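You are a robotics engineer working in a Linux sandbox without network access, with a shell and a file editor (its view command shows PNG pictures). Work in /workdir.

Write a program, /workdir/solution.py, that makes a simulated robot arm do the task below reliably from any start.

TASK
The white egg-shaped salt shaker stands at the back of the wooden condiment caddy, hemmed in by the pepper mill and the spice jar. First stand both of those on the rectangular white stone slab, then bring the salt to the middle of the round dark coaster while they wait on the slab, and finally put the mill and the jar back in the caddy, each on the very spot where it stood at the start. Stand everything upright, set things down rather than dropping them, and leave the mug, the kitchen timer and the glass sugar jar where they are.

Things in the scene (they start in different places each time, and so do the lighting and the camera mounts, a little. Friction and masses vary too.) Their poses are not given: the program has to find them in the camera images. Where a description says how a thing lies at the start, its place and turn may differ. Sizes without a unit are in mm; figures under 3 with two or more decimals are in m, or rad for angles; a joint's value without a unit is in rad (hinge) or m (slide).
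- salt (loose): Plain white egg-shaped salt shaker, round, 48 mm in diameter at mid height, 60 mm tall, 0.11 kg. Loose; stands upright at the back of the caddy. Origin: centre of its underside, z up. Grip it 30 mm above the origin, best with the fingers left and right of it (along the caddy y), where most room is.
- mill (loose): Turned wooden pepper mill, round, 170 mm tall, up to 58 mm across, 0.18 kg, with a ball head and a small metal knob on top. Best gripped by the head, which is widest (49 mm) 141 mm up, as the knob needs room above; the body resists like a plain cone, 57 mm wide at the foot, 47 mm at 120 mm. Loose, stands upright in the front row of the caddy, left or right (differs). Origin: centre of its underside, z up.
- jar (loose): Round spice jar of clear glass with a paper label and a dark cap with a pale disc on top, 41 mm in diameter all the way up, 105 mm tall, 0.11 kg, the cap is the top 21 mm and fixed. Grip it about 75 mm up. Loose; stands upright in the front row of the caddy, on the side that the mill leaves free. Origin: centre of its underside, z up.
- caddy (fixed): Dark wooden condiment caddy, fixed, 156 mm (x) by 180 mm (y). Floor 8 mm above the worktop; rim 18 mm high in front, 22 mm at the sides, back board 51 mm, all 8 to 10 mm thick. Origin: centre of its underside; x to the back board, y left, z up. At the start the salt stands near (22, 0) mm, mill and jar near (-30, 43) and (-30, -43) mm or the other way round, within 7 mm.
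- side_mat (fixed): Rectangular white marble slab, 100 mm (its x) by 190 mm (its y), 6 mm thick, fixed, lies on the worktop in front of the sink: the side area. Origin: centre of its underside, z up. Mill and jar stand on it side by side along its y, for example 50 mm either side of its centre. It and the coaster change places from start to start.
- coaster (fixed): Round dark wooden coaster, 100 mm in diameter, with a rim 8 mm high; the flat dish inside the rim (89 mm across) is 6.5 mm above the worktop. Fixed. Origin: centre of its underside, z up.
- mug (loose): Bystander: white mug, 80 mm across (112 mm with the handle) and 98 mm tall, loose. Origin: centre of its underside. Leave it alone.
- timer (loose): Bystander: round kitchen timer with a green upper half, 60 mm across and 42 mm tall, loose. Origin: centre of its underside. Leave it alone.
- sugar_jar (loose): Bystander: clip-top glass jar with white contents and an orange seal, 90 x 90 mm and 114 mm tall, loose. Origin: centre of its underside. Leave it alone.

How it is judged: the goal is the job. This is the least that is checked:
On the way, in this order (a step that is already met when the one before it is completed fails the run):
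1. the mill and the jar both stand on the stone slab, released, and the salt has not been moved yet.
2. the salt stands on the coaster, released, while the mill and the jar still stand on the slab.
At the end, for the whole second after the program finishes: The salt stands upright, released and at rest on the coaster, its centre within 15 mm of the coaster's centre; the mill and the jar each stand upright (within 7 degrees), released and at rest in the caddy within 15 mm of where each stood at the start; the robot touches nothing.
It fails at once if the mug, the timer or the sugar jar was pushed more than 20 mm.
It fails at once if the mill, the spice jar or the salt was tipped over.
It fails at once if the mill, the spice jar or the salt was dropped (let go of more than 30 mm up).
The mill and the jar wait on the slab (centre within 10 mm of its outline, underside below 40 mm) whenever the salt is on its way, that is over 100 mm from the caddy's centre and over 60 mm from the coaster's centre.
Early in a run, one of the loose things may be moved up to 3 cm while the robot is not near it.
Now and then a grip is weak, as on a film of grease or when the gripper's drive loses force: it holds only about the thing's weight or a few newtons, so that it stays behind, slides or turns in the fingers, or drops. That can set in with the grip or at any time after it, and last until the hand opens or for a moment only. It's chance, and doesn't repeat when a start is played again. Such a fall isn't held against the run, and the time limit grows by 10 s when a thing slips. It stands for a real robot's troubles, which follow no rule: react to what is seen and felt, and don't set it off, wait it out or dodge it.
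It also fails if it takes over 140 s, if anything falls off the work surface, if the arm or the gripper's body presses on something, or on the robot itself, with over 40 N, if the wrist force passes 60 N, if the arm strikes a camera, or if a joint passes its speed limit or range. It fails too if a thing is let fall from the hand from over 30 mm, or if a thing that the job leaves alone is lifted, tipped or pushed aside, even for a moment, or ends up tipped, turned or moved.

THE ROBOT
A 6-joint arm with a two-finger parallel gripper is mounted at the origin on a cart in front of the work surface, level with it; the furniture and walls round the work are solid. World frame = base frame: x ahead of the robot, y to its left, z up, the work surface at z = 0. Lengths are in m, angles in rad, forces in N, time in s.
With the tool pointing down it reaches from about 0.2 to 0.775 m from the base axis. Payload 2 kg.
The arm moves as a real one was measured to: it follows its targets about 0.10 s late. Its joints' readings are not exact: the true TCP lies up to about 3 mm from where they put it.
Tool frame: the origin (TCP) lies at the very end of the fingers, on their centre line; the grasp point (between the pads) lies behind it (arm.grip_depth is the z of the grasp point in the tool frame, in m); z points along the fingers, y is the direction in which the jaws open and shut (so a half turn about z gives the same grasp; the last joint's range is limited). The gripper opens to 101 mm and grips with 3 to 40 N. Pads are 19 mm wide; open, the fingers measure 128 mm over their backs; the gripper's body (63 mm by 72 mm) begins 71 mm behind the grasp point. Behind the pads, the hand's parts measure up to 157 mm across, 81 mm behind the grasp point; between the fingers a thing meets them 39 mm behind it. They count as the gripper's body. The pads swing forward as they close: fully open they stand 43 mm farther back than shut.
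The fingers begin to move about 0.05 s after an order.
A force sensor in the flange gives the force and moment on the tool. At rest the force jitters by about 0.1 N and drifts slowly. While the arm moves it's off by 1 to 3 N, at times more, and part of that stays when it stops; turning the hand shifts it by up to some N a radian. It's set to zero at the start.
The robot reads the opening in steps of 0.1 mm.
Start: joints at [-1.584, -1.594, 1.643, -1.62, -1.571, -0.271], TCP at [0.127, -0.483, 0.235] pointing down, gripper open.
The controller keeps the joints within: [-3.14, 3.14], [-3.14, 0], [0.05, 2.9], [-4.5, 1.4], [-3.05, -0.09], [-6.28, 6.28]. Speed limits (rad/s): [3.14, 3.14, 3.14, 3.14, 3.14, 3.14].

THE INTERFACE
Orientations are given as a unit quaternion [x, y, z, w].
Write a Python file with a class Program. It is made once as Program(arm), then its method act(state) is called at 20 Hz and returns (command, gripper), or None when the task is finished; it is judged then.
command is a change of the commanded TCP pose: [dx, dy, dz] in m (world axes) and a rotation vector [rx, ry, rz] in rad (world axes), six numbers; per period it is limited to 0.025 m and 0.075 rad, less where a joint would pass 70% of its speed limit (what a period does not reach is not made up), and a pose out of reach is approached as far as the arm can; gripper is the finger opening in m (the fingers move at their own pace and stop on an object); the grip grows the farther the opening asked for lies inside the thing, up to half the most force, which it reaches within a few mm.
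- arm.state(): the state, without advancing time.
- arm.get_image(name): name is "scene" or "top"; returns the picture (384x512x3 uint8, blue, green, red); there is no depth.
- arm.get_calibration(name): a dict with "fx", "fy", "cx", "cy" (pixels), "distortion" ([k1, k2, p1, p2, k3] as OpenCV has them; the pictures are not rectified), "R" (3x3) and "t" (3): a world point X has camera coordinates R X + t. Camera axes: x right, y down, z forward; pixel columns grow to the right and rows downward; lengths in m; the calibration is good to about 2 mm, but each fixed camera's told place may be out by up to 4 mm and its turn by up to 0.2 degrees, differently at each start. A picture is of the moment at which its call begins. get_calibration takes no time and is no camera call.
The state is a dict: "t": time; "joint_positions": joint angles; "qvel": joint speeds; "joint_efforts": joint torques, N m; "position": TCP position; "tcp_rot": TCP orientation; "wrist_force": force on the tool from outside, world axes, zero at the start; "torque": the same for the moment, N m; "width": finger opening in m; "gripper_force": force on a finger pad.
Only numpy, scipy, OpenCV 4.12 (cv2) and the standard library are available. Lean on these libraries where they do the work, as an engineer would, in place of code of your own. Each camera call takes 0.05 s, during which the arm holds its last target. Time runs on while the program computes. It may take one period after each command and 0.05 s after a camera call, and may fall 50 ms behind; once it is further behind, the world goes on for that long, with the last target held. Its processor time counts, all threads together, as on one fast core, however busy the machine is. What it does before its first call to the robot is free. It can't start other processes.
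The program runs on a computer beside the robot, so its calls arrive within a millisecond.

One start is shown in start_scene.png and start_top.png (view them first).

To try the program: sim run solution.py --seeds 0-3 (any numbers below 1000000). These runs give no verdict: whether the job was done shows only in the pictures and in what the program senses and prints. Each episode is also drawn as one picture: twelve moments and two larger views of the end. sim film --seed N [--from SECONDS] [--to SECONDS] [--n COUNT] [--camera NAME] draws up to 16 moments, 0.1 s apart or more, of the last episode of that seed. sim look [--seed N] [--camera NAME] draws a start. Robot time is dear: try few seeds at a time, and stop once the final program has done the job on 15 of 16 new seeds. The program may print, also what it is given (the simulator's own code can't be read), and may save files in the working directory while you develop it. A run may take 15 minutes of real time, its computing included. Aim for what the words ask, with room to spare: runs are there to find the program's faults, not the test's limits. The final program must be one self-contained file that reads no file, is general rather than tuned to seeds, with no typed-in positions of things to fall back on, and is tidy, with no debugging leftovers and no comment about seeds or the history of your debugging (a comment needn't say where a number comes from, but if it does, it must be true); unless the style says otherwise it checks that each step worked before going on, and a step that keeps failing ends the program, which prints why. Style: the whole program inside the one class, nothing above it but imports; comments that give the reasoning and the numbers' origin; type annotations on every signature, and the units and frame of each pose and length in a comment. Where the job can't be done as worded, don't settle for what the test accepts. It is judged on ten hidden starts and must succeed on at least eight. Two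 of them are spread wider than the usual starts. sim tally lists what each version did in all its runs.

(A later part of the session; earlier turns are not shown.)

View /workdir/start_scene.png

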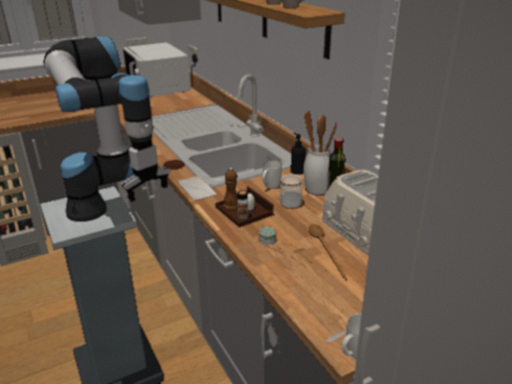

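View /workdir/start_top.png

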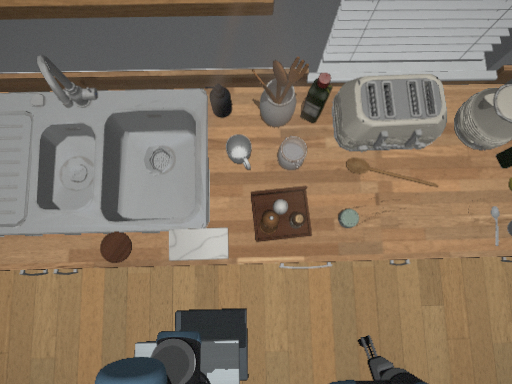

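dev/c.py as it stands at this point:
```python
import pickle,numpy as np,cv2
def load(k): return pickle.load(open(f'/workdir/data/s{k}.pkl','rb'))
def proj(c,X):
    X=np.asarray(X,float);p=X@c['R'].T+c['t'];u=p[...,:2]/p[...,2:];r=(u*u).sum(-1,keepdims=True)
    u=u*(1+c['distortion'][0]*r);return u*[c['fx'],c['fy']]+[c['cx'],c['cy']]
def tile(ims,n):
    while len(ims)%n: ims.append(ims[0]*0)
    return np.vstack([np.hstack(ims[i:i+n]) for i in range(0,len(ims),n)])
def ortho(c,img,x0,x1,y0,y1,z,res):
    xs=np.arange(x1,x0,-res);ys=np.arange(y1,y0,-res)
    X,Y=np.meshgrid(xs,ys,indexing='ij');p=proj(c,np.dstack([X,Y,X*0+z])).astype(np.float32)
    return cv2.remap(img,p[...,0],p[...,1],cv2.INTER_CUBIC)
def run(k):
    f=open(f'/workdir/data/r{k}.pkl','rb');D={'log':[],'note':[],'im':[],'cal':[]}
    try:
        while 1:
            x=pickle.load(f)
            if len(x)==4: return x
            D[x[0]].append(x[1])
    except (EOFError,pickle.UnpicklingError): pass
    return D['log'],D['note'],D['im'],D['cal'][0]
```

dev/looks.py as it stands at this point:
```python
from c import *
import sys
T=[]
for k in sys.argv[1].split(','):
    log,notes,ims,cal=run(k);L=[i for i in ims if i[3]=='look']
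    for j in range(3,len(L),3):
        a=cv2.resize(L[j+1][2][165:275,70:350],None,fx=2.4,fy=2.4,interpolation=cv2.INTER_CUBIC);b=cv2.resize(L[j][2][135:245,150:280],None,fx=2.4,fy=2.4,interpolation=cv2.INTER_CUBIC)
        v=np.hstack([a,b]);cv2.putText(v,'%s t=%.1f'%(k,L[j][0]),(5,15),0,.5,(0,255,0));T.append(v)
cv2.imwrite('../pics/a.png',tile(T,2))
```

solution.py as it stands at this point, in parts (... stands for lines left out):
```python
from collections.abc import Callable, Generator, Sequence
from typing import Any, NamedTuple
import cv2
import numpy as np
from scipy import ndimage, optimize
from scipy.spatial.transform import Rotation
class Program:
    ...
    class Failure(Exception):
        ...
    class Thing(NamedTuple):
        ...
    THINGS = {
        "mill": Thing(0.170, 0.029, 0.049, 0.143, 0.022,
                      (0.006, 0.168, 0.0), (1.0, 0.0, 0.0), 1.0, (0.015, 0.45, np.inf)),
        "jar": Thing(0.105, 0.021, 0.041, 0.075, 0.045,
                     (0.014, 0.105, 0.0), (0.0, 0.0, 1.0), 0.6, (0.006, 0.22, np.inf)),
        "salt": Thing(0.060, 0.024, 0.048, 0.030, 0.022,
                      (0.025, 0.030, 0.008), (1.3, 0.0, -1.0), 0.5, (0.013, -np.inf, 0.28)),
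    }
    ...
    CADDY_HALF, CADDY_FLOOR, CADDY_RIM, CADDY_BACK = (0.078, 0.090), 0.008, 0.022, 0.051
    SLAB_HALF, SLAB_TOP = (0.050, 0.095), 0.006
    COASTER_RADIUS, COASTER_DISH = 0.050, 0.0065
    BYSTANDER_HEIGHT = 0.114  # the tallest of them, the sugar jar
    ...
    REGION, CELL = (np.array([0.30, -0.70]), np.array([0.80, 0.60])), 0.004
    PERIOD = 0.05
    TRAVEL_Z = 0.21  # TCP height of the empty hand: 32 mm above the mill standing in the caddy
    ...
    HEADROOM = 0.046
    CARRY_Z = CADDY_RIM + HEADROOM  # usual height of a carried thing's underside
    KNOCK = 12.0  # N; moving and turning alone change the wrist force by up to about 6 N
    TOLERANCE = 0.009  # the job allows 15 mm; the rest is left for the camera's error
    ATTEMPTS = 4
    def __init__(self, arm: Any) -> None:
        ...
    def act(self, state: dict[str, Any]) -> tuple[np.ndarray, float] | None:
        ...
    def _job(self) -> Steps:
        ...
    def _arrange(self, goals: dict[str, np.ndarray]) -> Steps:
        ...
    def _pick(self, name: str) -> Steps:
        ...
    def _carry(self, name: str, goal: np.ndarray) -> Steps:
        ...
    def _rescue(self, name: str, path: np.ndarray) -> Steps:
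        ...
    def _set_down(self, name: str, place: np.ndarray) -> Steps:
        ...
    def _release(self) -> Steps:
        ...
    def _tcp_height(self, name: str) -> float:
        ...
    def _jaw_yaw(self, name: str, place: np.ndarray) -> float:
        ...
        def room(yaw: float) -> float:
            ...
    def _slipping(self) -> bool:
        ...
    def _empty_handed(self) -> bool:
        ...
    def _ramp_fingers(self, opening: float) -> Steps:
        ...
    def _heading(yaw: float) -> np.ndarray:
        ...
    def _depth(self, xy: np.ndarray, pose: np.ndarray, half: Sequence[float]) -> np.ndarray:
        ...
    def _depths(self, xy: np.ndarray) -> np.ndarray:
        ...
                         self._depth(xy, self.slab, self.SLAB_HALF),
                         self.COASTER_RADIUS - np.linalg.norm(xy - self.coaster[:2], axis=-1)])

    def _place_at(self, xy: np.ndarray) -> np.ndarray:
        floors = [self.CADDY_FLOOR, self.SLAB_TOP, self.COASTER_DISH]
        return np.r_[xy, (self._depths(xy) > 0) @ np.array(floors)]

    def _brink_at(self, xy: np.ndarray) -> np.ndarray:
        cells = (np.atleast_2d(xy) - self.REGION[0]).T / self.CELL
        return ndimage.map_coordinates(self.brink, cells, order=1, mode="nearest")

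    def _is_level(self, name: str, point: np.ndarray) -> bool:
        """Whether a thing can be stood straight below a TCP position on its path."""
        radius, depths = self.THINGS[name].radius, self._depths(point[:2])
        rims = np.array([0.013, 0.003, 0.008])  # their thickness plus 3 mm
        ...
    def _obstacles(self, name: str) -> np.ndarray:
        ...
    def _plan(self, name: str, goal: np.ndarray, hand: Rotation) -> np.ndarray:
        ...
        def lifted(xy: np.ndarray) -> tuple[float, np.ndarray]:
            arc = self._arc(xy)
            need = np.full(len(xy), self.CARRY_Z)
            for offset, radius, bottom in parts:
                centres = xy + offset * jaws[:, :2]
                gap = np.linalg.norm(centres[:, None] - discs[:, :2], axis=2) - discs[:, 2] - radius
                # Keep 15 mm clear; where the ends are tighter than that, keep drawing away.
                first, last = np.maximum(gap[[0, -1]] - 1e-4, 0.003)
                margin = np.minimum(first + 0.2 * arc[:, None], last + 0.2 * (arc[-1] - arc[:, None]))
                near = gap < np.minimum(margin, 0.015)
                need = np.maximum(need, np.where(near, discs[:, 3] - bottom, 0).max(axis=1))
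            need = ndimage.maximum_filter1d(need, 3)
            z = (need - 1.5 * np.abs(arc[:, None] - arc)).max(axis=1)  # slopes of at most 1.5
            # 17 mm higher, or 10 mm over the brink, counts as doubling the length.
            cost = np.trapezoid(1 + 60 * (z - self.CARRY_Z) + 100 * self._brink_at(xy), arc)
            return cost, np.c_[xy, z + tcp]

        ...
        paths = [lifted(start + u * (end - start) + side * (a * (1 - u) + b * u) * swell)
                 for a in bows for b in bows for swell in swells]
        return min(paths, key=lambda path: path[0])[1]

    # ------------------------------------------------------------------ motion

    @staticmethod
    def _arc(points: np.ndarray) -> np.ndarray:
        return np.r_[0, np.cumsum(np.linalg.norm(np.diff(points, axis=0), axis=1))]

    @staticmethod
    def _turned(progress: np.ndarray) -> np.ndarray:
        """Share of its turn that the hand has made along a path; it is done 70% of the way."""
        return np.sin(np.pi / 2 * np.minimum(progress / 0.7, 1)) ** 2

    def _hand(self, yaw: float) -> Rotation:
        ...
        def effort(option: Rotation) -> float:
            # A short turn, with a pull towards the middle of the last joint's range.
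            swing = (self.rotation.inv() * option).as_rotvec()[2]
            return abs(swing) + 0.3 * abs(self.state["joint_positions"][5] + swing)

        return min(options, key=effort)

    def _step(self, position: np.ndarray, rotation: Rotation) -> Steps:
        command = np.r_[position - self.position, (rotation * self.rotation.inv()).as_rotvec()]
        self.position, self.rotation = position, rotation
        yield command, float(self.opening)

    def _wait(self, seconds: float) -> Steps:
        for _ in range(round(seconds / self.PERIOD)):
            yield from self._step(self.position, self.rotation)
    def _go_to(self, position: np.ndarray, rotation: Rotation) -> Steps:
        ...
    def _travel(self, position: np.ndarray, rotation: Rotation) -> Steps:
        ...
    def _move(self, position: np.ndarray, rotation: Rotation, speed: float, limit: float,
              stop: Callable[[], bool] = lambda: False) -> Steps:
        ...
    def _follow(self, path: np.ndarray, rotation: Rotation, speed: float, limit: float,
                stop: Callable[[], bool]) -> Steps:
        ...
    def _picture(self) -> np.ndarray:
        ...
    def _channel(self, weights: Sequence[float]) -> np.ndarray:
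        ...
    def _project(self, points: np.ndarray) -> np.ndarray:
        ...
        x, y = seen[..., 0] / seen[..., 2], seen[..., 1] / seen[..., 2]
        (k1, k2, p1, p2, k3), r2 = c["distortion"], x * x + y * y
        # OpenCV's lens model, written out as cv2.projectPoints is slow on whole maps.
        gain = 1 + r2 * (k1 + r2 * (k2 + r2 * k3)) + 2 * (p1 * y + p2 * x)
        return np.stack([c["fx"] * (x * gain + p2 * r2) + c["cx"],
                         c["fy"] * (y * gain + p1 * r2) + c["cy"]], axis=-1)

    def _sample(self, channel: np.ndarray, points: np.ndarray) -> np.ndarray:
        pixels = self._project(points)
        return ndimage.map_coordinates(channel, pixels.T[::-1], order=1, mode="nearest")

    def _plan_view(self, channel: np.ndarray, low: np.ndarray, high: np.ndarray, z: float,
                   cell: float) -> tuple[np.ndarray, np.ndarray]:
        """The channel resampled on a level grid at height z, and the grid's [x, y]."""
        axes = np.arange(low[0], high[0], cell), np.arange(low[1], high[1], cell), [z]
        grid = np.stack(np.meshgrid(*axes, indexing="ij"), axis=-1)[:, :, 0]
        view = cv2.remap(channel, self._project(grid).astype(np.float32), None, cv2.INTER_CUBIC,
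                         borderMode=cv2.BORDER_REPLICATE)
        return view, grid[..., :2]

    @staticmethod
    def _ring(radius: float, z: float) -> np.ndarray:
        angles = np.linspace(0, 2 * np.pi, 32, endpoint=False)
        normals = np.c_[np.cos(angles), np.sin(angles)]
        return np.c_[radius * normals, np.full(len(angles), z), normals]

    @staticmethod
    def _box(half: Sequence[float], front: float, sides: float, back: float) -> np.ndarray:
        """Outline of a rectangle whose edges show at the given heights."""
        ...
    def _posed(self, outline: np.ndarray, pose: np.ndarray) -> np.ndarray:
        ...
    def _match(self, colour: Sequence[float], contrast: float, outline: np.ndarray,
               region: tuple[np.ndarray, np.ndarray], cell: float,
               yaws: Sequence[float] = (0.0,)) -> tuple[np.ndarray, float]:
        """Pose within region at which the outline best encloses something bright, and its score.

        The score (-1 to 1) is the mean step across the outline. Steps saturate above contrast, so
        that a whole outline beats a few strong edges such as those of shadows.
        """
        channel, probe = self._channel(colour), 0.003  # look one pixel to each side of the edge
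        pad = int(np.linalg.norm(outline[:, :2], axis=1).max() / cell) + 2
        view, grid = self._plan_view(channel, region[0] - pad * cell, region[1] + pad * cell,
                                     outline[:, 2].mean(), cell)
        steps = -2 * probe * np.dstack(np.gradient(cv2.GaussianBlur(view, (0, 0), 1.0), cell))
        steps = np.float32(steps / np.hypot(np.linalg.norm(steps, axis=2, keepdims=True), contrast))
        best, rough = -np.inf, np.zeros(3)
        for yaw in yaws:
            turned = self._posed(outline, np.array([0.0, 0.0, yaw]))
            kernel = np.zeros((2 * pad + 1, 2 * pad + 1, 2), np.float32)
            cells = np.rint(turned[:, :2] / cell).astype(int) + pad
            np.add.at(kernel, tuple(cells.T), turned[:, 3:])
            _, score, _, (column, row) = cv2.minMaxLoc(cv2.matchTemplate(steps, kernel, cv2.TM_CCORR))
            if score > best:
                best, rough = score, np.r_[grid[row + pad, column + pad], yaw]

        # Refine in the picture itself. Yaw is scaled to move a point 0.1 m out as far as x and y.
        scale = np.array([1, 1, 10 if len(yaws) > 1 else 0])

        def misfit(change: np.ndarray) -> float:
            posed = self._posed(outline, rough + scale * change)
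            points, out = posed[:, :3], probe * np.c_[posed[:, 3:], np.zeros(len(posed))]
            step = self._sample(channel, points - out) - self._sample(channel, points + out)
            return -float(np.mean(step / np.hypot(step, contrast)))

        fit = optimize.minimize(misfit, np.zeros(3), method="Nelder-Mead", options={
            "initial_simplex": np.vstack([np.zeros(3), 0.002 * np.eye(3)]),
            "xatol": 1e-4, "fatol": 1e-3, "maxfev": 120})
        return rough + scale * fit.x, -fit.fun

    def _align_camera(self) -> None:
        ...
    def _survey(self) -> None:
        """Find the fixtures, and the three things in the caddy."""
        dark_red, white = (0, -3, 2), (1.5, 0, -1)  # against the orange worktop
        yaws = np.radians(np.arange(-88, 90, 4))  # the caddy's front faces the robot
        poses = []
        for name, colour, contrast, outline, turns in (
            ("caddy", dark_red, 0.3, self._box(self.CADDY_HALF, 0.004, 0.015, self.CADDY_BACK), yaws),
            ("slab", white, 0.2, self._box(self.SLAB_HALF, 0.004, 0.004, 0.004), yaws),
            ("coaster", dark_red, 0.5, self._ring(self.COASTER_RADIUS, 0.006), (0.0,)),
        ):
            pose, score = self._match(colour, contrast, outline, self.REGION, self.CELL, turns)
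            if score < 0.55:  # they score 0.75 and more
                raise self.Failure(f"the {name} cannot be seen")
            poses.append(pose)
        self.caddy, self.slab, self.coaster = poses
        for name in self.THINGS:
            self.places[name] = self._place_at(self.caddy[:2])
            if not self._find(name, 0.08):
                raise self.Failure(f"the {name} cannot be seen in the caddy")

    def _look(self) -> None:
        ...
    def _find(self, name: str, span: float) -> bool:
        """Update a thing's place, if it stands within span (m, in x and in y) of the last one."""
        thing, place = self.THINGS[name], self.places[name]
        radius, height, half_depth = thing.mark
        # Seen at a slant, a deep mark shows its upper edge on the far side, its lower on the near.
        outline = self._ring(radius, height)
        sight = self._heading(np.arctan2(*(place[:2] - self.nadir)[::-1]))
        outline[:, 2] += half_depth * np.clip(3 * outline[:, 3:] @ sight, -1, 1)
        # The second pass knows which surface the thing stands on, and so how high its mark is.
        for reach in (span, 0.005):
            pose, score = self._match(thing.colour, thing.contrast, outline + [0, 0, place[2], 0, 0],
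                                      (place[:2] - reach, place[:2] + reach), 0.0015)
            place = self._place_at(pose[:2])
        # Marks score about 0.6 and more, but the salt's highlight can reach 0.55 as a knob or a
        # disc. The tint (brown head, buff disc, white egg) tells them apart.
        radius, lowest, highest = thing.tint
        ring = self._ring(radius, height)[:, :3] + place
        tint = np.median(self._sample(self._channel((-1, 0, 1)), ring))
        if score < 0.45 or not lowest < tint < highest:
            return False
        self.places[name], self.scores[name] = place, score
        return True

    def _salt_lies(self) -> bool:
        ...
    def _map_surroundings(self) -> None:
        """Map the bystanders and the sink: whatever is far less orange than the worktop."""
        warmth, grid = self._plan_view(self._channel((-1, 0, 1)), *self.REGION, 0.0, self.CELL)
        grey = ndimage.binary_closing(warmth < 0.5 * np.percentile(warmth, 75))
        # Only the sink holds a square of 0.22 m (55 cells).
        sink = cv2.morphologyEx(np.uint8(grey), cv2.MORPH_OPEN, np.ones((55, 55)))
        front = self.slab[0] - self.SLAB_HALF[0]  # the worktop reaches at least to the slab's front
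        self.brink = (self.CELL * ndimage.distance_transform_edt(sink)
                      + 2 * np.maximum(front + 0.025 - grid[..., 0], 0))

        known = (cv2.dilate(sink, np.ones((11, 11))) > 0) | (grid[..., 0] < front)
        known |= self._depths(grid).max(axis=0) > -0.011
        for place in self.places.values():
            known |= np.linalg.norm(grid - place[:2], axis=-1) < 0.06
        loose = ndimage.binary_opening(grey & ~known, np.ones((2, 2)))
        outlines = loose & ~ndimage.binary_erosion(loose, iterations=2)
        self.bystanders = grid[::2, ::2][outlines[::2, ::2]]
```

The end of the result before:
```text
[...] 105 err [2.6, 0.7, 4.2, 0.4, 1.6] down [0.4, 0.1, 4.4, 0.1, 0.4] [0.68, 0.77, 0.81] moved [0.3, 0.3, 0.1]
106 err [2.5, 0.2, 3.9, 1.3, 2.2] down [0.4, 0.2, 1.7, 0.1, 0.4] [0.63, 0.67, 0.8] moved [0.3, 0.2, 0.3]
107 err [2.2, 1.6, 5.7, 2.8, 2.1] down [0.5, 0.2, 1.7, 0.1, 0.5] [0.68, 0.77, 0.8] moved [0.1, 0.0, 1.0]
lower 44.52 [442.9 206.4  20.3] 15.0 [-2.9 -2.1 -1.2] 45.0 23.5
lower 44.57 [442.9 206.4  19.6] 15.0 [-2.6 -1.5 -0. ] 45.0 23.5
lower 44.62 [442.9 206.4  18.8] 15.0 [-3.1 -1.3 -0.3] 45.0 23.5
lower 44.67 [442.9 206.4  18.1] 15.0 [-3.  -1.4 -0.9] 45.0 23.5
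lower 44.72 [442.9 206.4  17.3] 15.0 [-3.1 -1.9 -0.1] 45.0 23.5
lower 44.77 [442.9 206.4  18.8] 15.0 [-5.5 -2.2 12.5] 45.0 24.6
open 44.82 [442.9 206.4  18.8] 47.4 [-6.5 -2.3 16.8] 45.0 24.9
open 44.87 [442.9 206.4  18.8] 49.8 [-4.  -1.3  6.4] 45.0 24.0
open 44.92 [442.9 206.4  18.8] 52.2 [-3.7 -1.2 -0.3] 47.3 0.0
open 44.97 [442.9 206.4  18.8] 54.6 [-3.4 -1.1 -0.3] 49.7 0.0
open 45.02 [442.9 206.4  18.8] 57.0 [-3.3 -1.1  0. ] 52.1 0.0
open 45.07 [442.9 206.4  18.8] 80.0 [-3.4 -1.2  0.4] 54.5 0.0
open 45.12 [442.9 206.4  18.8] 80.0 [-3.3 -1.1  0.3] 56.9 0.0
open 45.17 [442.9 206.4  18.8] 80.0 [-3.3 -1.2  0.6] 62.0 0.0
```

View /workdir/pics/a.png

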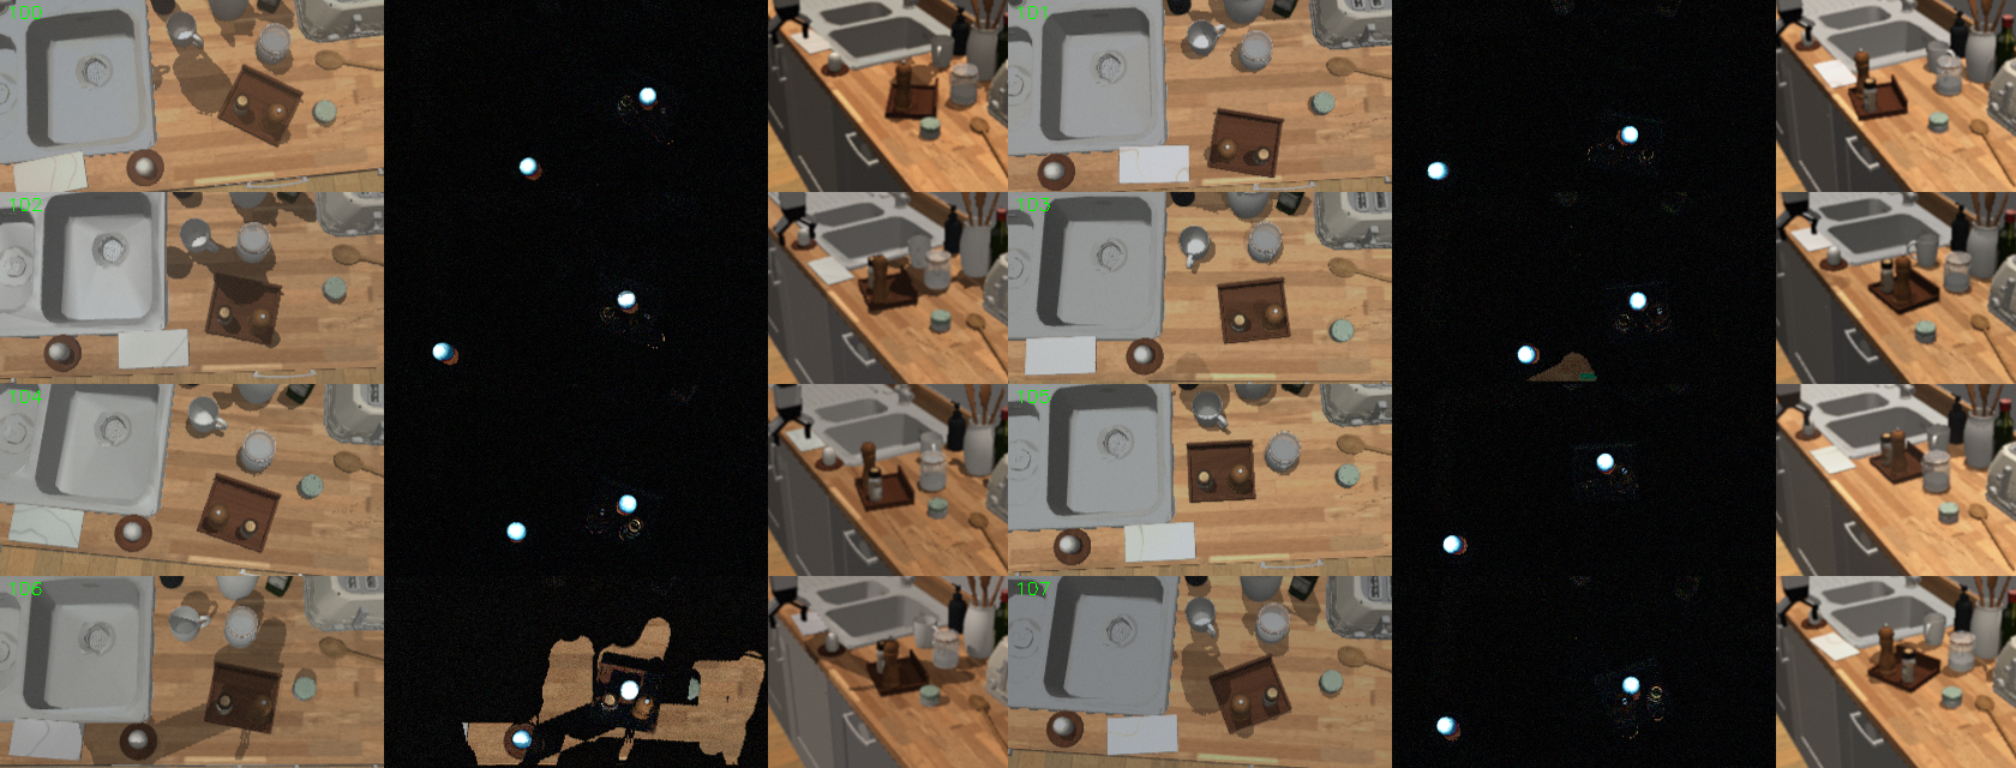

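```bash
cd /workdir/dev; python3 - <<'E'
from c import *
np.set_printoptions(precision=1,suppress=True,linewidth=200)
for k in [22,23,8]+list(range(100,108)):
    n=run(k)[1];g=[a[2] for t,a in n if a[0]=='carry' and a[1]=='salt'][0];p=[a[3] for t,a in n if a[0]=='pick' and a[1]=='salt'][-1]
    print(k,p[:2]*1000,g[:2]*1000,[a[2][:2]*1000 for t,a in n if a[0]=='error' and a[1]=='salt'][-1])
E
cat ../solution.py | sed -n 1,300p
```

```text
22 [ 595.4 -280.2] [439.4 -19. ] [ 3.2 -1.8]
23 [ 616.7 -328.7] [445.7 226.1] [ 3.7 -3.5]
8 [ 602.3 -332.2] [438.4 -22. ] [ 2.  -2.3]
100 [ 596.7 -367.7] [443.4 -34.7] [-0.8 -3.6]
101 [ 509.1 -282.4] [440.5 229.1] [ 1.  -3.9]
102 [ 569.5 -274.1] [444.9 215.8] [ 0.9 -1.2]
103 [ 589.2 -313.6] [445.7 -22.1] [ 1.9 -0.3]
104 [ 540. -290.] [441.6  -8.9] [ 0.5 -3.1]
105 [ 647.  -203.4] [442.9 206.4] [ 3.6 -2.1]
106 [ 569.5 -322.4] [439.7 -39.8] [ 1.4 -3.7]
107 [ 584.  -281.6] [442.9 198.3] [ 3.5 -4.4]
from collections.abc import Callable, Generator, Sequence
from typing import Any, NamedTuple

import cv2
import numpy as np
from scipy import ndimage, optimize
from scipy.spatial.transform import Rotation


class Program:
    """Park the mill and the jar on the slab, move the salt to the coaster, put both back.

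    Lengths are in m, angles in rad, forces in N and times in s. Unless a comment says otherwise,
    everything is in the world frame (x ahead, y left, z up, worktop at z = 0):
      place    [x, y, z] of the centre of a standing thing's underside
      pose     [x, y, yaw] of a fixture
      outline  rows [x, y, z, nx, ny]: edge points and outward normals, in the item's own frame

    The job is a generator that yields one command per control period. Every transfer begins and
    ends with a look from the top camera, and is repeated from wherever the thing is then seen.
    """

    Steps = Generator[tuple[np.ndarray, float], None, Any]

    class Failure(Exception):
        """A step cannot be done; the message says why."""

    class Thing(NamedTuple):
        """A thing to be moved. Lengths in m; heights are above its own underside."""

        height: float
        radius: float  # the largest, for clearance
        width: float  # where it is gripped
        grip: float  # height of the middle of the pads
        slide: float  # how far it can slide down before the finger opening gives that away
        mark: tuple[float, float, float]  # radius, height, half depth of a circle seen from above
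        colour: tuple[float, float, float]  # weights of log B, G, R that make this circle bright
        contrast: float  # a clear step across the circle in that channel
        tint: tuple[float, float, float]  # at this radius, log(R/B) lies between these two bounds

    # Sizes are from the task description; the marks (metal knob, pale disc, the egg's waist) were
    # read off the pictures. The pads reach 15 mm below the grip height, so the mill and the salt
    # narrow noticeably after some 20 mm, while the jar is as wide for all its last 45 mm.
    THINGS = {
        "mill": Thing(0.170, 0.029, 0.049, 0.143, 0.022,
                      (0.006, 0.168, 0.0), (1.0, 0.0, 0.0), 1.0, (0.015, 0.45, np.inf)),
        "jar": Thing(0.105, 0.021, 0.041, 0.075, 0.045,
                     (0.014, 0.105, 0.0), (0.0, 0.0, 1.0), 0.6, (0.006, 0.22, np.inf)),
        "salt": Thing(0.060, 0.024, 0.048, 0.030, 0.022,
                      (0.025, 0.030, 0.008), (1.3, 0.0, -1.0), 0.5, (0.013, -np.inf, 0.28)),
    }

    # Fixtures, from the task description: half sizes (own x, y) and heights above the worktop, m.
    CADDY_HALF, CADDY_FLOOR, CADDY_RIM, CADDY_BACK = (0.078, 0.090), 0.008, 0.022, 0.051
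    SLAB_HALF, SLAB_TOP = (0.050, 0.095), 0.006
    COASTER_RADIUS, COASTER_DISH = 0.050, 0.0065
    BYSTANDER_HEIGHT = 0.114  # the tallest of them, the sugar jar

    # The part of the worktop within the arm's reach: lowest and highest [x, y], and map cell, m.
    REGION, CELL = (np.array([0.30, -0.70]), np.array([0.80, 0.60])), 0.004

    PERIOD = 0.05
    TRAVEL_Z = 0.21  # TCP height of the empty hand: 32 mm above the mill standing in the caddy
    # Each thing's top is at most 45 mm above the fingertips. With this much room under it, one
    # that slides falls clear of the fingers instead of being dragged into the caddy's rim.
    HEADROOM = 0.046
    CARRY_Z = CADDY_RIM + HEADROOM  # usual height of a carried thing's underside
    KNOCK = 12.0  # N; moving and turning alone change the wrist force by up to about 6 N
    TOLERANCE = 0.009  # the job allows 15 mm; the rest is left for the camera's error
    ATTEMPTS = 4

    def __init__(self, arm: Any) -> None:
        self.arm = arm
        self.camera = dict(arm.get_calibration("top"))
        self.state = arm.state()
        # The commanded TCP position and orientation, and the commanded finger opening.
        self.position = np.array(self.state["position"])
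        self.rotation = Rotation.from_quat(self.state["tcp_rot"])
        self.opening = 0.08
        self.held_width = 0.0  # finger opening when the present grip was made
        # TCP position for looking: 80 mm on the robot's side of the point under the camera,
        # where the arm hides none of the worktop.
        self.nadir = (-self.camera["R"].T @ self.camera["t"])[:2]
        self.lookout = np.r_[self.nadir - [0.08, 0.0], self.TRAVEL_Z]
        self.image = np.empty(0)  # the latest top picture, as log B, G, R
        self.caddy = self.slab = self.coaster = np.zeros(3)  # poses, set by _survey
        self.places: dict[str, np.ndarray] = {}  # where each thing was last seen or left
        self.scores: dict[str, float] = {}  # how well its mark fitted
        self.bystanders = np.empty((0, 2))  # [x, y] of points round their outlines
        self.brink = np.empty(0)  # map: how far a cell lies into the sink or past the front edge
        self.steps = self._job()

    def act(self, state: dict[str, Any]) -> tuple[np.ndarray, float] | None:
        self.state = state
        try:
            return next(self.steps, None)
        except self.Failure as reason:
            print(f"Stopped at {state['t']:.1f} s: {reason}.")
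            return None

    # ------------------------------------------------------------------ the job

    def _job(self) -> Steps:
        # The spots to return to come from the very first picture, before anything can have moved.
        first_image = self._picture()
        yield from self._go_to(self.lookout, self._hand(0.0))
        self._align_camera()
        self.image = first_image
        self._survey()
        home = {name: place.copy() for name, place in self.places.items()}
        self._look()

        # The mill leaves first and returns last, so the hand never reaches down beside it in the
        # caddy, and takes the far end of the slab, so the jar need not pass it. Both stand 8 mm
        # in front of the slab's centre line, which leaves the salt more room to pass behind.
        away = self._heading(self.slab[2] + np.pi / 2)
        away *= np.sign(away @ (self.slab[:2] - self.caddy[:2]))
        row = self.slab[:2] - 0.008 * self._heading(self.slab[2])
        goals: dict[str, np.ndarray] = {}
        for name, goal in (
            ("mill", np.r_[row + 0.05 * away, self.SLAB_TOP]),
            ("jar", np.r_[row - 0.05 * away, self.SLAB_TOP]),
            ("salt", np.r_[self.coaster[:2], self.COASTER_DISH]),
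            ("jar", home["jar"]),
            ("mill", home["mill"]),
        ):
            goals[name] = goal
            yield from self._arrange(goals)
        print(f"Done at {self.state['t']:.1f} s.")

    def _arrange(self, goals: dict[str, np.ndarray]) -> Steps:
        """Transfer things until every one named in goals is seen standing at its goal place."""
        for attempt in range(self.ATTEMPTS + 1):
            astray = [name for name, goal in goals.items()
                      if np.linalg.norm(self.places[name][:2] - goal[:2]) > self.TOLERANCE]
            if not astray:
                return
            name = astray[0]
            if attempt == self.ATTEMPTS:
                raise self.Failure(f"the {name} is not at its place after {attempt} attempts")
            if (yield from self._pick(name)):
                yield from self._carry(name, goals[name])
            yield from self._release()
            yield from self._go_to(self.lookout, self._hand(0.0))
            self._look()
            if name == "salt" and self._salt_lies():
                raise self.Failure("the salt lies on its side")

    def _pick(self, name: str) -> Steps:
        """Grip a standing thing from above. Returns whether the grip is sound."""
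        thing, place = self.THINGS[name], self.places[name]
        hand = self._hand(self._jaw_yaw(name, place))
        self.opening = thing.width + 0.030
        yield from self._go_to(np.r_[place[:2], self.TRAVEL_Z], hand)
        # The upper part of the descent is through clear space; from where the open fingertips
        # (15 to 20 mm behind the TCP) near the thing's top it is slow enough to stop on a touch.
        yield from self._travel(place + [0, 0, thing.height - 0.008], hand)
        if not (yield from self._move(place + [0, 0, self._tcp_height(name)], hand, 0.05, 5.0)):
            print(f"The fingers met something on the way down to the {name}.")
            return False
        yield from self._wait(0.1)

        # Close gently, so that a thing that is a little off centre is not knocked.
        yield from self._ramp_fingers(thing.width - 0.012)
        self.opening = 0.015
        yield from self._wait(0.3)
        self.held_width = self.state["width"]
        # Sound grips read 1 to 4 mm less than the nominal width.
        if abs(self.held_width - thing.width + 0.002) > 0.006 or self._slipping():
            print(f"No sound grip on the {name}.")
            return False
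        return True

    def _carry(self, name: str, goal: np.ndarray) -> Steps:
        """Take the held thing to the goal place and stand it there, or nearer if it slips."""
        thing, tcp = self.THINGS[name], self._tcp_height(name)
        hand = self._hand(self._jaw_yaw(name, goal))
        path = self._plan(name, goal, hand)
        above_goal = goal + [0, 0, tcp + thing.slide + 0.002]
        if ((yield from self._move(path[0], self.rotation, 0.08, self.KNOCK, self._slipping))
                and (yield from self._follow(path, hand, 0.15, self.KNOCK, self._slipping))
                and (yield from self._move(above_goal, hand, 0.12, self.KNOCK, self._slipping))):
            yield from self._set_down(name, goal)
        else:
            yield from self._rescue(name, path)

    def _rescue(self, name: str, path: np.ndarray) -> Steps:
        """After a slip or a knock on a path of TCP positions, stand the thing down to grip anew."""
        print(f"The {name} {'slipped' if self._slipping() else 'met something'} "
              f"at {self.state['t']:.1f} s.")
        self.places[name] = self._place_at(self.state["position"][:2])
        yield from self._wait(0.15)  # a thing that falls is out of the fingers by then
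        if self._empty_handed():
            return
        # It is still in the fingers, so take it to the nearest level spot, ahead or behind.
        here = int(np.argmin(np.linalg.norm(path[:, :2] - self.position[:2], axis=1)))
        there = next(i for i in sorted(range(len(path)), key=lambda i: abs(i - here))
                     if i in (0, len(path) - 1) or self._is_level(name, path[i]))
        if there != here:
            way = path[np.linspace(here, there, abs(there - here) + 1).round().astype(int)]
            way[0] = self.position
            arrived = yield from self._follow(way, self.rotation, 0.12, self.KNOCK,
                                              self._empty_handed)
            if not arrived and not self._empty_handed():
                raise self.Failure(f"the {name} is caught on something")
        spot = self._place_at(self.position[:2])
        low = min(self.position[2], spot[2] + self._tcp_height(name) + self.HEADROOM)
        yield from self._move(np.r_[spot[:2], low], self.rotation, 0.12, self.KNOCK,
                              self._empty_handed)
        yield from self._set_down(name, spot)

    def _set_down(self, name: str, place: np.ndarray) -> Steps:
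        """Lower the held thing by touch onto the place straight below it."""
        self.places[name] = place
        rest = place[2] + self._tcp_height(name)  # TCP height if it has not slid
        yield from self._wait(0.2)
        free = self.state["wrist_force"][2]
        # Contact is stiff (measured: 20 N/mm) and the arm lags 0.1 s, so creep where contact is
        # expected and take back the lag as soon as it comes. A weak grip gives way unfelt; then
        # the thing is down once the hand is 5 mm below its resting height.
        while self.position[2] > rest - 0.005 and not self._empty_handed():
            if self.state["wrist_force"][2] - free > 3.0:
                touching = np.r_[self.position[:2], self.state["position"][2]]
                yield from self._step(touching, self.rotation)
                return
            speed = 0.015 if self.position[2] > rest + 0.003 else 0.005
            yield from self._step(self.position - [0, 0, speed * self.PERIOD], self.rotation)

    def _release(self) -> Steps:
        """Open the fingers gently and rise straight up to the travel height."""
        self.opening = self.state["width"]
        yield from self._ramp_fingers(min(self.opening + 0.012, 0.08))
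        self.opening = 0.08
        yield from self._wait(0.15 + (self.opening - self.state["width"]) / 0.125)  # 125 mm/s
        above = np.r_[self.position[:2], max(self.TRAVEL_Z, self.position[2])]
        yield from self._travel(above, self.rotation)

    # ------------------------------------------------------------------ the grip

    def _tcp_height(self, name: str) -> float:
        """Height of the TCP above the underside of a thing that is held as planned."""
        thing = self.THINGS[name]
        # The pads swing on 55 mm links. This arc gives the stated 43 mm when fully open, and
        # agrees with touching the slab at 45 and 70 mm opening.
        setback = 0.055 - np.sqrt(0.055**2 - (thing.width / 2 + 0.0032) ** 2)
        return thing.grip + self.arm.grip_depth - setback

    def _jaw_yaw(self, name: str, place: np.ndarray) -> float:
        """Direction of the jaws for gripping or releasing a thing at a place.

        It is across the row for the mill and the jar and along it for the salt, unless the thing
        has come to stand where that leaves the open fingers too little room.
        """
        thing = self.THINGS[name]
        in_caddy = self._depth(place[:2], self.caddy, self.CADDY_HALF) > 0
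        usual = (self.caddy if in_caddy else self.slab)[2] + (np.pi / 2 if name == "salt" else 0.0)
        discs = self._obstacles(name)
        discs = discs[discs[:, 3] > place[2] + self._tcp_height(name) + 0.005]
        finger = thing.width / 2 + 0.021  # from the centre line to the middle of an open finger

        def room(yaw: float) -> float:
            fingers = place[:2] + np.outer([-finger, finger], self._heading(yaw))
            gaps = np.linalg.norm(fingers[:, None] - discs[:, :2], axis=2) - discs[:, 2]
            return gaps.min(initial=0.02)  # 20 mm is enough, and of equals the first is taken

        return max(usual + np.radians([0, 30, -30, 60, -60, 90]), key=room)

    def _slipping(self) -> bool:
        # A sound grip keeps its opening to 0.2 mm and presses with 18 N or more.
        return (abs(self.state["width"] - self.held_width) > 0.0008
                or self.state["gripper_force"] < 8.0)

    def _empty_handed(self) -> bool:
        return self.state["width"] < self.held_width - 0.018

    def _ramp_fingers(self, opening: float) -> Steps:
        """Change the commanded finger opening at 60 mm/s."""
        count = int(abs(opening - self.opening) / (0.06 * self.PERIOD)) + 1
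        for self.opening in np.linspace(self.opening, opening, count + 1)[1:]:
            yield from self._step(self.position, self.rotation)

    # ------------------------------------------------------------------ the layout and paths

    @staticmethod
    def _heading(yaw: float) -> np.ndarray:
        return np.array([np.cos(yaw), np.sin(yaw)])

    def _depth(self, xy: np.ndarray, pose: np.ndarray, half: Sequence[float]) -> np.ndarray:
        """How far points [x, y] lie inside a rectangular fixture; negative outside."""
        axes = np.c_[self._heading(pose[2]), self._heading(pose[2] + np.pi / 2)]
        return np.min(half - np.abs((xy - pose[:2]) @ axes), axis=-1)

    def _depths(self, xy: np.ndarray) -> np.ndarray:
        """How far points [x, y] lie inside the caddy, the slab and the coaster (first axis)."""
        return np.array([self._depth(xy, self.caddy, self.CADDY_HALF),
                         self._depth(xy, self.slab, self.SLAB_HALF),
                         self.COASTER_RADIUS - np.linalg.norm(xy - self.coaster[:2], axis=-1)])

    def _place_at(self, xy: np.ndarray) -> np.ndarray:
        floors = [self.CADDY_FLOOR, self.SLAB_TOP, self.COASTER_DISH]
```

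```bash
cd /workdir; python3 - <<'E'
s=open('solution.py').read()
def rep(a,b):
    global s
    assert s.count(a)==1,a
    s=s.replace(a,b)
rep('''        for self.opening in np.linspace(self.opening, opening, count + 1)[1:]:
''','''        for value in np.linspace(self.opening, opening, count + 1)[1:]:
            self.opening = value
''')
rep('''                margin = np.minimum(first + 0.2 * arc[:, None], last + 0.2 * (arc[-1] - arc[:, None]))
''','''                gone = arc[:, None]
                margin = np.minimum(first + 0.2 * gone, last + 0.2 * (arc[-1] - gone))
''')
rep('''            _, score, _, (column, row) = cv2.minMaxLoc(cv2.matchTemplate(steps, kernel, cv2.TM_CCORR))
''','''            response = cv2.matchTemplate(steps, kernel, cv2.TM_CCORR)
            _, score, _, (column, row) = cv2.minMaxLoc(response)
''')
rep('''        poses = []
''','''        caddy = self._box(self.CADDY_HALF, 0.004, 0.015, self.CADDY_BACK)
        poses = []
''')
rep('''0.3, self._box(self.CADDY_HALF, 0.004, 0.015, self.CADDY_BACK), yaws)''','0.3, caddy, yaws)')
rep('''            pose, score = self._match(thing.colour, thing.contrast, outline + [0, 0, place[2], 0, 0],
''','''            raised = outline + [0, 0, place[2], 0, 0]
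            pose, score = self._match(thing.colour, thing.contrast, raised,
''')
rep('''    Lengths are in m, angles in rad, forces in N and times in s. Unless a comment says otherwise,
    everything is in the world frame (x ahead, y left, z up, worktop at z = 0):
      place    [x, y, z] of the centre of a standing thing's underside
      pose     [x, y, yaw] of a fixture
      outline  rows [x, y, z, nx, ny]: edge points and outward normals, in the item's own frame
''','''    Lengths are in m, angles in rad, speeds in m/s, forces in N and times in s. Unless a comment
    says otherwise, everything is in the world frame (x ahead, y left, z up, worktop at z = 0):
      position  [x, y, z] of the TCP; a path is rows of these
      rotation  orientation of the tool frame (also called hand)
      place     [x, y, z] of the centre of a standing thing's underside (also called goal)
      pose      [x, y, yaw] of a fixture or an outline
      outline   rows [x, y, z, nx, ny]: edge points and outward normals; x, y, nx and ny are in
                the item's own frame, z is above the worktop
''')
rep('''    def _place_at(self, xy: np.ndarray) -> np.ndarray:
''','''    def _place_at(self, xy: np.ndarray) -> np.ndarray:
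        """The place [x, y, z] on whichever surface lies at [x, y]."""
''')
rep('''    def _brink_at(self, xy: np.ndarray) -> np.ndarray:
''','''    def _brink_at(self, xy: np.ndarray) -> np.ndarray:
        """The brink map (m) at points [x, y]."""
''')
rep('''    def _arc(points: np.ndarray) -> np.ndarray:
''','''    def _arc(points: np.ndarray) -> np.ndarray:
        """Distance (m) along a polyline at each of its points."""
''')
rep('''    def _step(self, position: np.ndarray, rotation: Rotation) -> Steps:
''','''    def _step(self, position: np.ndarray, rotation: Rotation) -> Steps:
        """Command a TCP position and orientation for one period."""
''')
rep('''    def _sample(self, channel: np.ndarray, points: np.ndarray) -> np.ndarray:
''','''    def _sample(self, channel: np.ndarray, points: np.ndarray) -> np.ndarray:
        """The channel's values where world points [x, y, z] appear."""
''')
rep('''    def _ring(radius: float, z: float) -> np.ndarray:
''','''    def _ring(radius: float, z: float) -> np.ndarray:
        """Outline of a level circle at height z."""
''')
rep('''        self.brink = (self.CELL *''','''        # The last 25 mm before that edge count already, and double, as a fall there is final.
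        self.brink = (self.CELL *''')
open('solution.py','w').write(s)
E
awk 'length>100{print FILENAME": "FNR": "length}' solution.py; sim run solution.py --seeds 5000-5007 > dev/f1.txt; sed 's/(forces smoothed.*limit)//' dev/f1.txt | grep -v -e drawn -e printed:
```

```text
seed 5000: ran (88.75 s, 0.95 s of it while the program computed)
  peaks : {'wrist_N': 7.03, 'joint_speed': 0.42}
    Done at 87.3 s.
seed 5001: ran (84.48 s, 0.98 s of it while the program computed)
  peaks : {'wrist_N': 6.95, 'joint_speed': 0.49}
    Done at 83.1 s.
seed 5002: ran (87.68 s, 0.88 s of it while the program computed)
  peaks : {'wrist_N': 6.61, 'joint_speed': 0.28}
    Done at 86.3 s.
seed 5003: ran (96.41 s, 1.06 s of it while the program computed)
  peaks : {'wrist_N': 6.63, 'joint_speed': 0.51}
    No sound grip on the salt.
    Done at 95.0 s.
seed 5004: ran (83.67 s, 1.02 s of it while the program computed)
  peaks : {'wrist_N': 6.47, 'joint_speed': 0.51}
    Done at 82.3 s.
seed 5005: ran (81.68 s, 0.78 s of it while the program computed)
  peaks : {'wrist_N': 5.32, 'joint_speed': 0.31}
    Done at 80.3 s.
seed 5006: ran (83.02 s, 0.97 s of it while the program computed)
  peaks : {'wrist_N': 6.22, 'joint_speed': 0.51}
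    Done at 81.6 s.
seed 5007: ran (90.73 s, 1.03 s of it while the program computed)
  peaks : {'wrist_N': 5.68, 'joint_speed': 0.44}
    Done at 89.3 s.
8 run
```

```bash
cd /workdir; sim run solution.py --seeds 5008-5015 > dev/f2.txt; sed 's/(forces smoothed.*limit)//' dev/f2.txt | grep -v -e drawn -e printed:; cat dev/f1.txt dev/f2.txt | grep drawn | awk '{print $NF}' > dev/fl.txt; cd dev; python3 - <<'E'
from c import *
T=[]
for f in open('fl.txt').read().split():
    a=cv2.imread(f);s=cv2.resize(a[75:165,85:215],None,fx=2.2,fy=2.2,interpolation=cv2.INTER_CUBIC)[:198]
    v=np.hstack([s,a[810:1008,90:470],a[820:1018,760:1000]]);cv2.putText(v,f[-8:-4],(5,15),0,.6,(0,255,0),2);T.append(v)
cv2.imwrite('../pics/a.png',tile(T,2))
E
cd ..; sim tally
```

View /workdir/pics/a.png

```text
seed 5008: ran (100.12 s, 1.02 s of it while the program computed)
  peaks : {'wrist_N': 6.09, 'joint_speed': 0.3}
    No sound grip on the salt.
    Done at 98.7 s.
seed 5009: ran (85.35 s, 0.85 s of it while the program computed)
  peaks : {'wrist_N': 6.85, 'joint_speed': 0.43}
    Done at 84.0 s.
seed 5010: ran (91.63 s, 1.03 s of it while the program computed)
  peaks : {'wrist_N': 5.33, 'joint_speed': 0.29}
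    Done at 90.2 s.
seed 5011: ran (87.07 s, 1.12 s of it while the program computed)
  peaks : {'wrist_N': 7.26, 'joint_speed': 0.52}
    Done at 85.7 s.
seed 5012: ran (86.04 s, 0.94 s of it while the program computed)
  peaks : {'wrist_N': 6.73, 'joint_speed': 0.41}
    Done at 84.6 s.
seed 5013: ran (90.14 s, 1.04 s of it while the program computed)
  peaks : {'wrist_N': 6.08, 'joint_speed': 0.31}
    Done at 88.7 s.
seed 5014: ran (93.16 s, 0.96 s of it while the program computed)
  peaks : {'wrist_N': 6.02, 'joint_speed': 0.32}
    Done at 91.8 s.
seed 5015: ran (81.19 s, 0.94 s of it while the program computed)
  peaks : {'wrist_N': 12.24, 'joint_speed': 0.52}
    Done at 79.8 s.
8 run
version 1, dev/cap.py: 2 runs, on seeds 0-1; peak wrist force 0 N, highest fall 0 mm, largest shift of a thing to be left alone 0 mm
version 2, dev/cap.py: 22 runs, on seeds 2-23; peak wrist force 0 N, highest fall 0 mm, largest shift of a thing to be left alone 0 mm
version 3, dev/probe.py: 1 runs, on seeds 0; peak wrist force 51 N, highest fall 0 mm, largest shift of a thing to be left alone 201 mm
version 4, dev/logged.py: 4 runs, on seeds 0-3; peak wrist force 8 N, highest fall 0 mm, largest shift of a thing to be left alone 3 mm
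version 5, dev/logged.py: 8 runs, on seeds 4-11; peak wrist force 60 N, highest fall 0 mm, largest shift of a thing to be left alone 650 mm
version 6, dev/logged.py: 1 runs, on seeds 3; peak wrist force 7 N, highest fall 51 mm, largest shift of a thing to be left alone 446 mm
version 7, dev/logged.py: 2 runs, on seeds 8,12; peak wrist force 6 N, highest fall 853 mm, largest shift of a thing to be left alone 3989 mm
version 8, dev/logged.py: 2 runs, on seeds 22-23; peak wrist force 22 N, highest fall 0 mm, largest shift of a thing to be left alone 7 mm
version 9, dev/logged.py: 2 runs, on seeds 22-23; peak wrist force 7 N, highest fall 0 mm, largest shift of a thing to be left alone 5 mm
version 10, dev/logged.py: 1 runs, on seeds 11; peak wrist force 6 N, highest fall 3 mm, largest shift of a thing to be left alone 465 mm
version 11, dev/logged.py: 8 runs, on seeds 100-107; peak wrist force 14 N, highest fall 0 mm, largest shift of a thing to be left alone 3 mm
version 12, solution.py as it stands: 16 runs, on seeds 5000-5015; peak wrist force 12 N, highest fall 0 mm, largest shift of a thing to be left alone 4 mm
```

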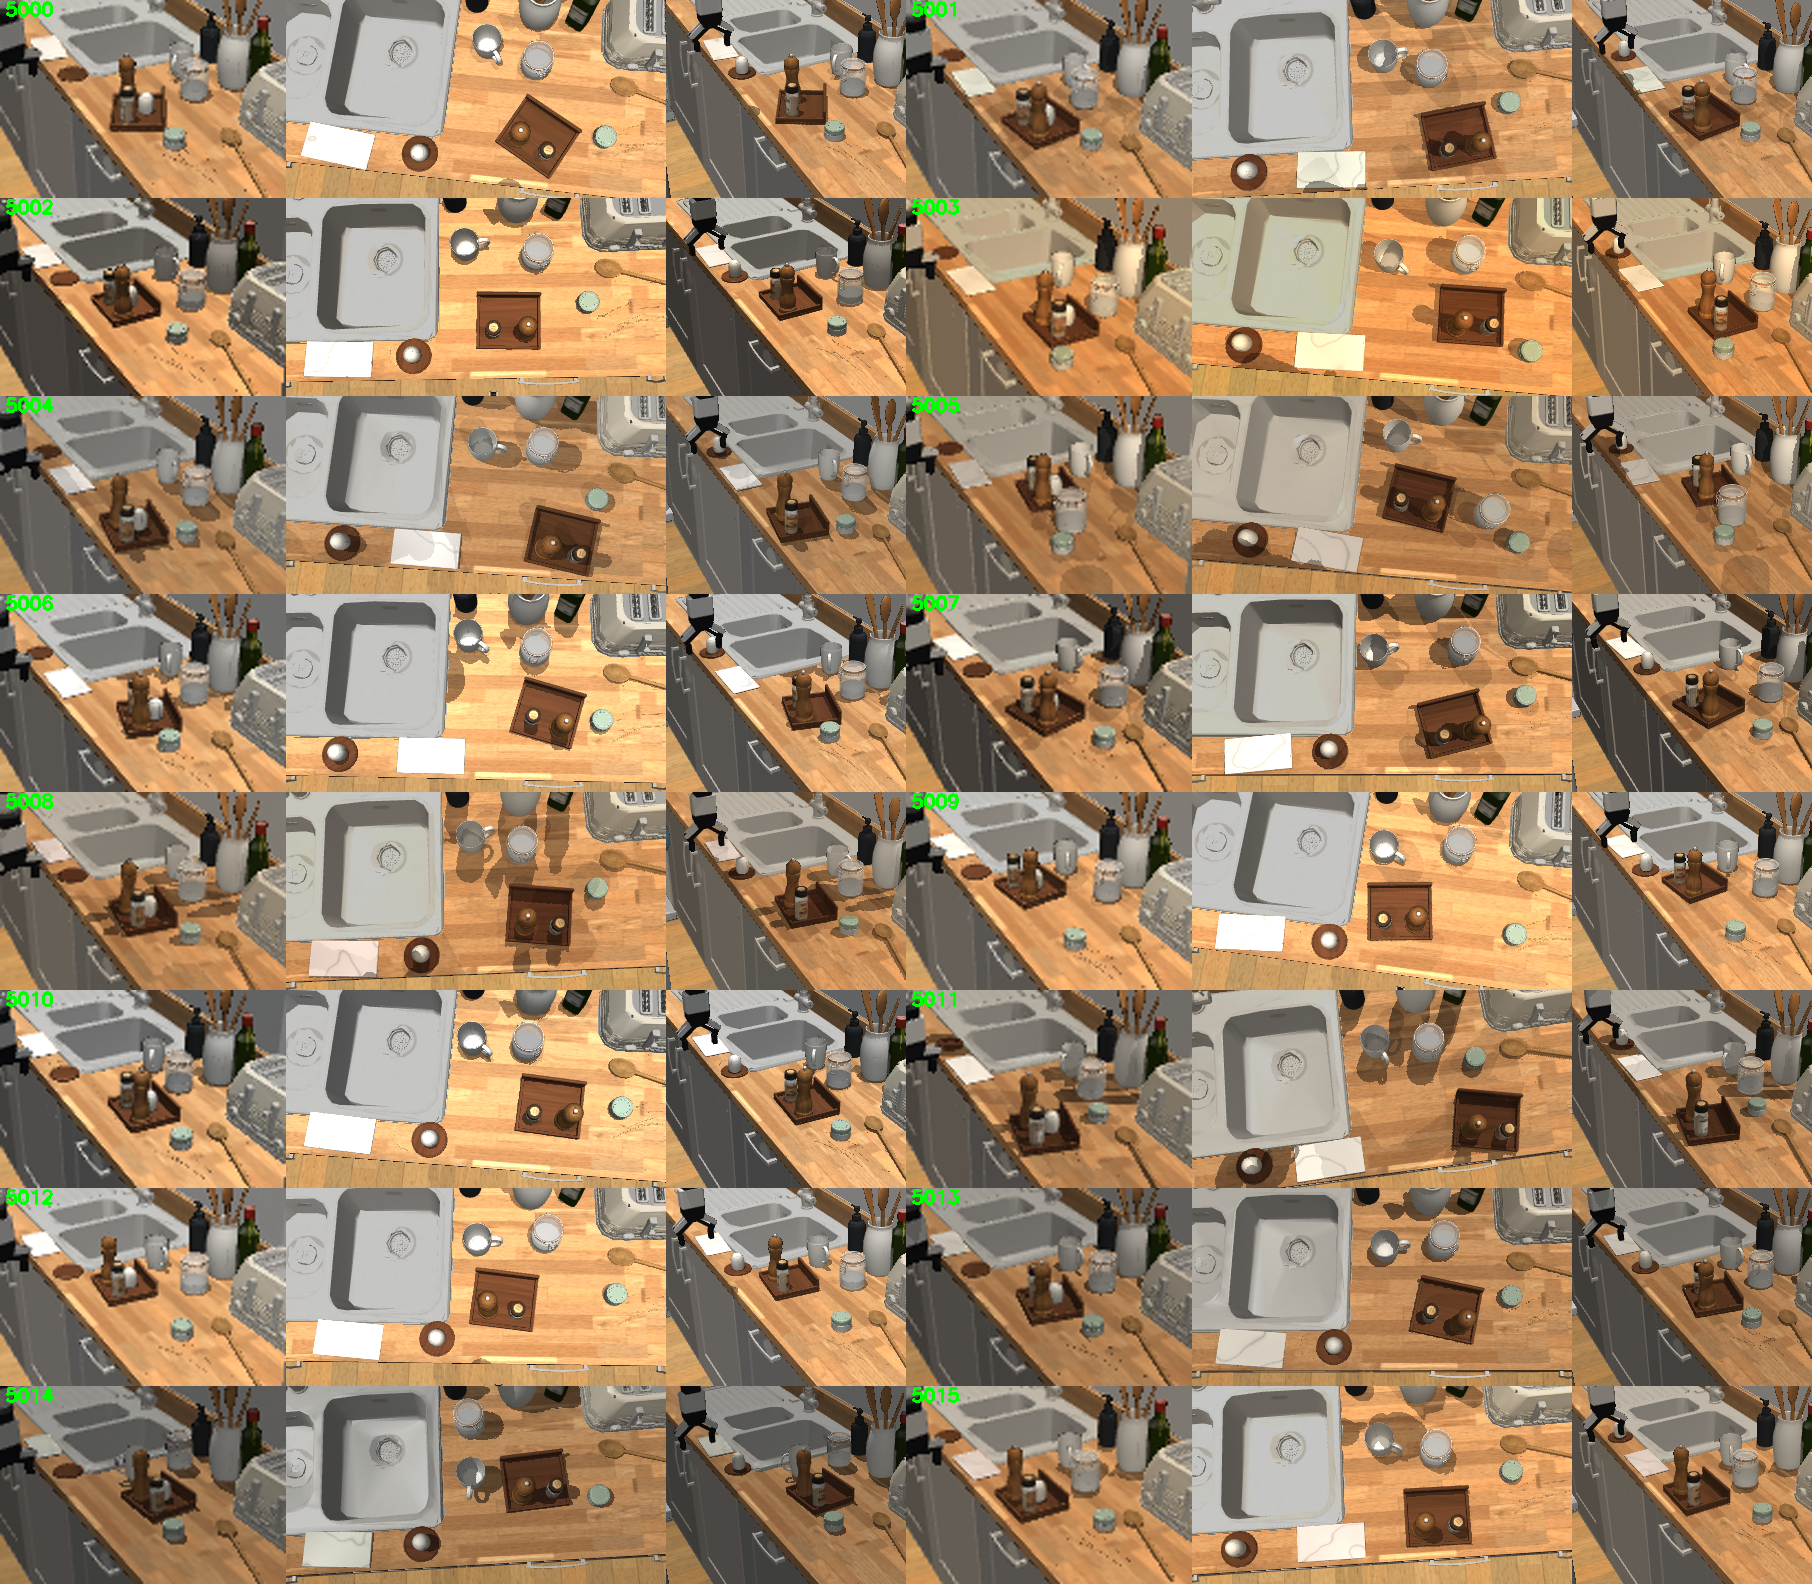

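```bash
cd /workdir; for s in 5003 5005 5008 5011 5014 $(seq 7000 7044); do sim look --seed $s --camera top >/dev/null; done; python3 - <<'E'
import cv2,numpy as np
R=[]
for s in [5003,5005,5008,5011,5014]+list(range(7000,7045)):
    a=np.log(cv2.imread(f'pics/look_{s}.png').astype(float)+8);w=a[...,2]-a[...,0]
    R.append((round(np.median(w[125:200,115:180]),2),round(np.median(w[190:230,380:450]),2),round(np.exp(np.median(a[125:200,115:180,1]))),s))
R.sort();print([tuple(map(float,r)) for r in R[:4]],[tuple(map(float,r)) for r in R[-6:]],min(r[2] for r in R),max(r[2] for r in R))
import sys;sys.path.insert(0,'dev');from c import load
print([round(float(np.median(np.diff(np.log(load(k)['img']['top'][0][125:200,115:180,::2]+8.),axis=2))),2) for k in range(24)])
E
```

```text
[ WARN:0@0.007] global loadsave.cpp:275 findDecoder imread_('pics/look_5003.png'): can't open/read file: check file path/integrity
Traceback (most recent call last):
  File "<stdin>", line 4, in <module>
AttributeError: 'NoneType' object has no attribute 'astype'
```

```bash
cd /workdir; ls -tr pics/look_* | wc -l; python3 - <<'E'
import cv2,numpy as np,glob,os
R=[];F=sorted(glob.glob('pics/look_*'),key=os.path.getmtime)[-50:]
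for s,f in zip([5003,5005,5008,5011,5014]+list(range(7000,7045)),F):
    a=np.log(cv2.imread(f).astype(float)+8);w=a[...,2]-a[...,0]
    R.append((round(np.median(w[125:200,115:180]),2),round(np.median(w[190:230,380:450]),2),round(np.exp(np.median(a[125:200,115:180,1]))),s))
print(R[0]);R.sort();print([tuple(map(float,r)) for r in R[:4]],[tuple(map(float,r)) for r in R[-6:]],min(r[2] for r in R),max(r[2] for r in R))
import sys;sys.path.insert(0,'dev');from c import load
print([round(float(np.median(np.diff(np.log(load(k)['img']['top'][0][125:200,115:180,::2]+8.),axis=2))),2) for k in range(24)])
E
```

```text
52
(np.float64(0.02), np.float64(0.67), 135, 5003)
[(-0.05, 0.53, 145.0, 7005.0), (-0.03, 0.51, 134.0, 7003.0), (-0.03, 0.56, 144.0, 7026.0), (-0.03, 0.61, 159.0, 7019.0)] [(0.06, 0.6, 137.0, 5005.0), (0.07, 0.57, 142.0, 7027.0), (0.07, 0.6, 136.0, 7039.0), (0.07, 0.61, 139.0, 7018.0), (0.09, 0.58, 155.0, 7043.0), (0.09, 0.6, 158.0, 7029.0)] 134 163
[0.02, 0.08, 0.03, 0.01, -0.03, -0.04, -0.02, -0.01, -0.04, -0.01, 0.05, 0.02, -0.01, 0.01, 0.04, -0.01, -0.03, 0.0, 0.05, 0.01, 0.03, -0.01, -0.03, 0.07]
```

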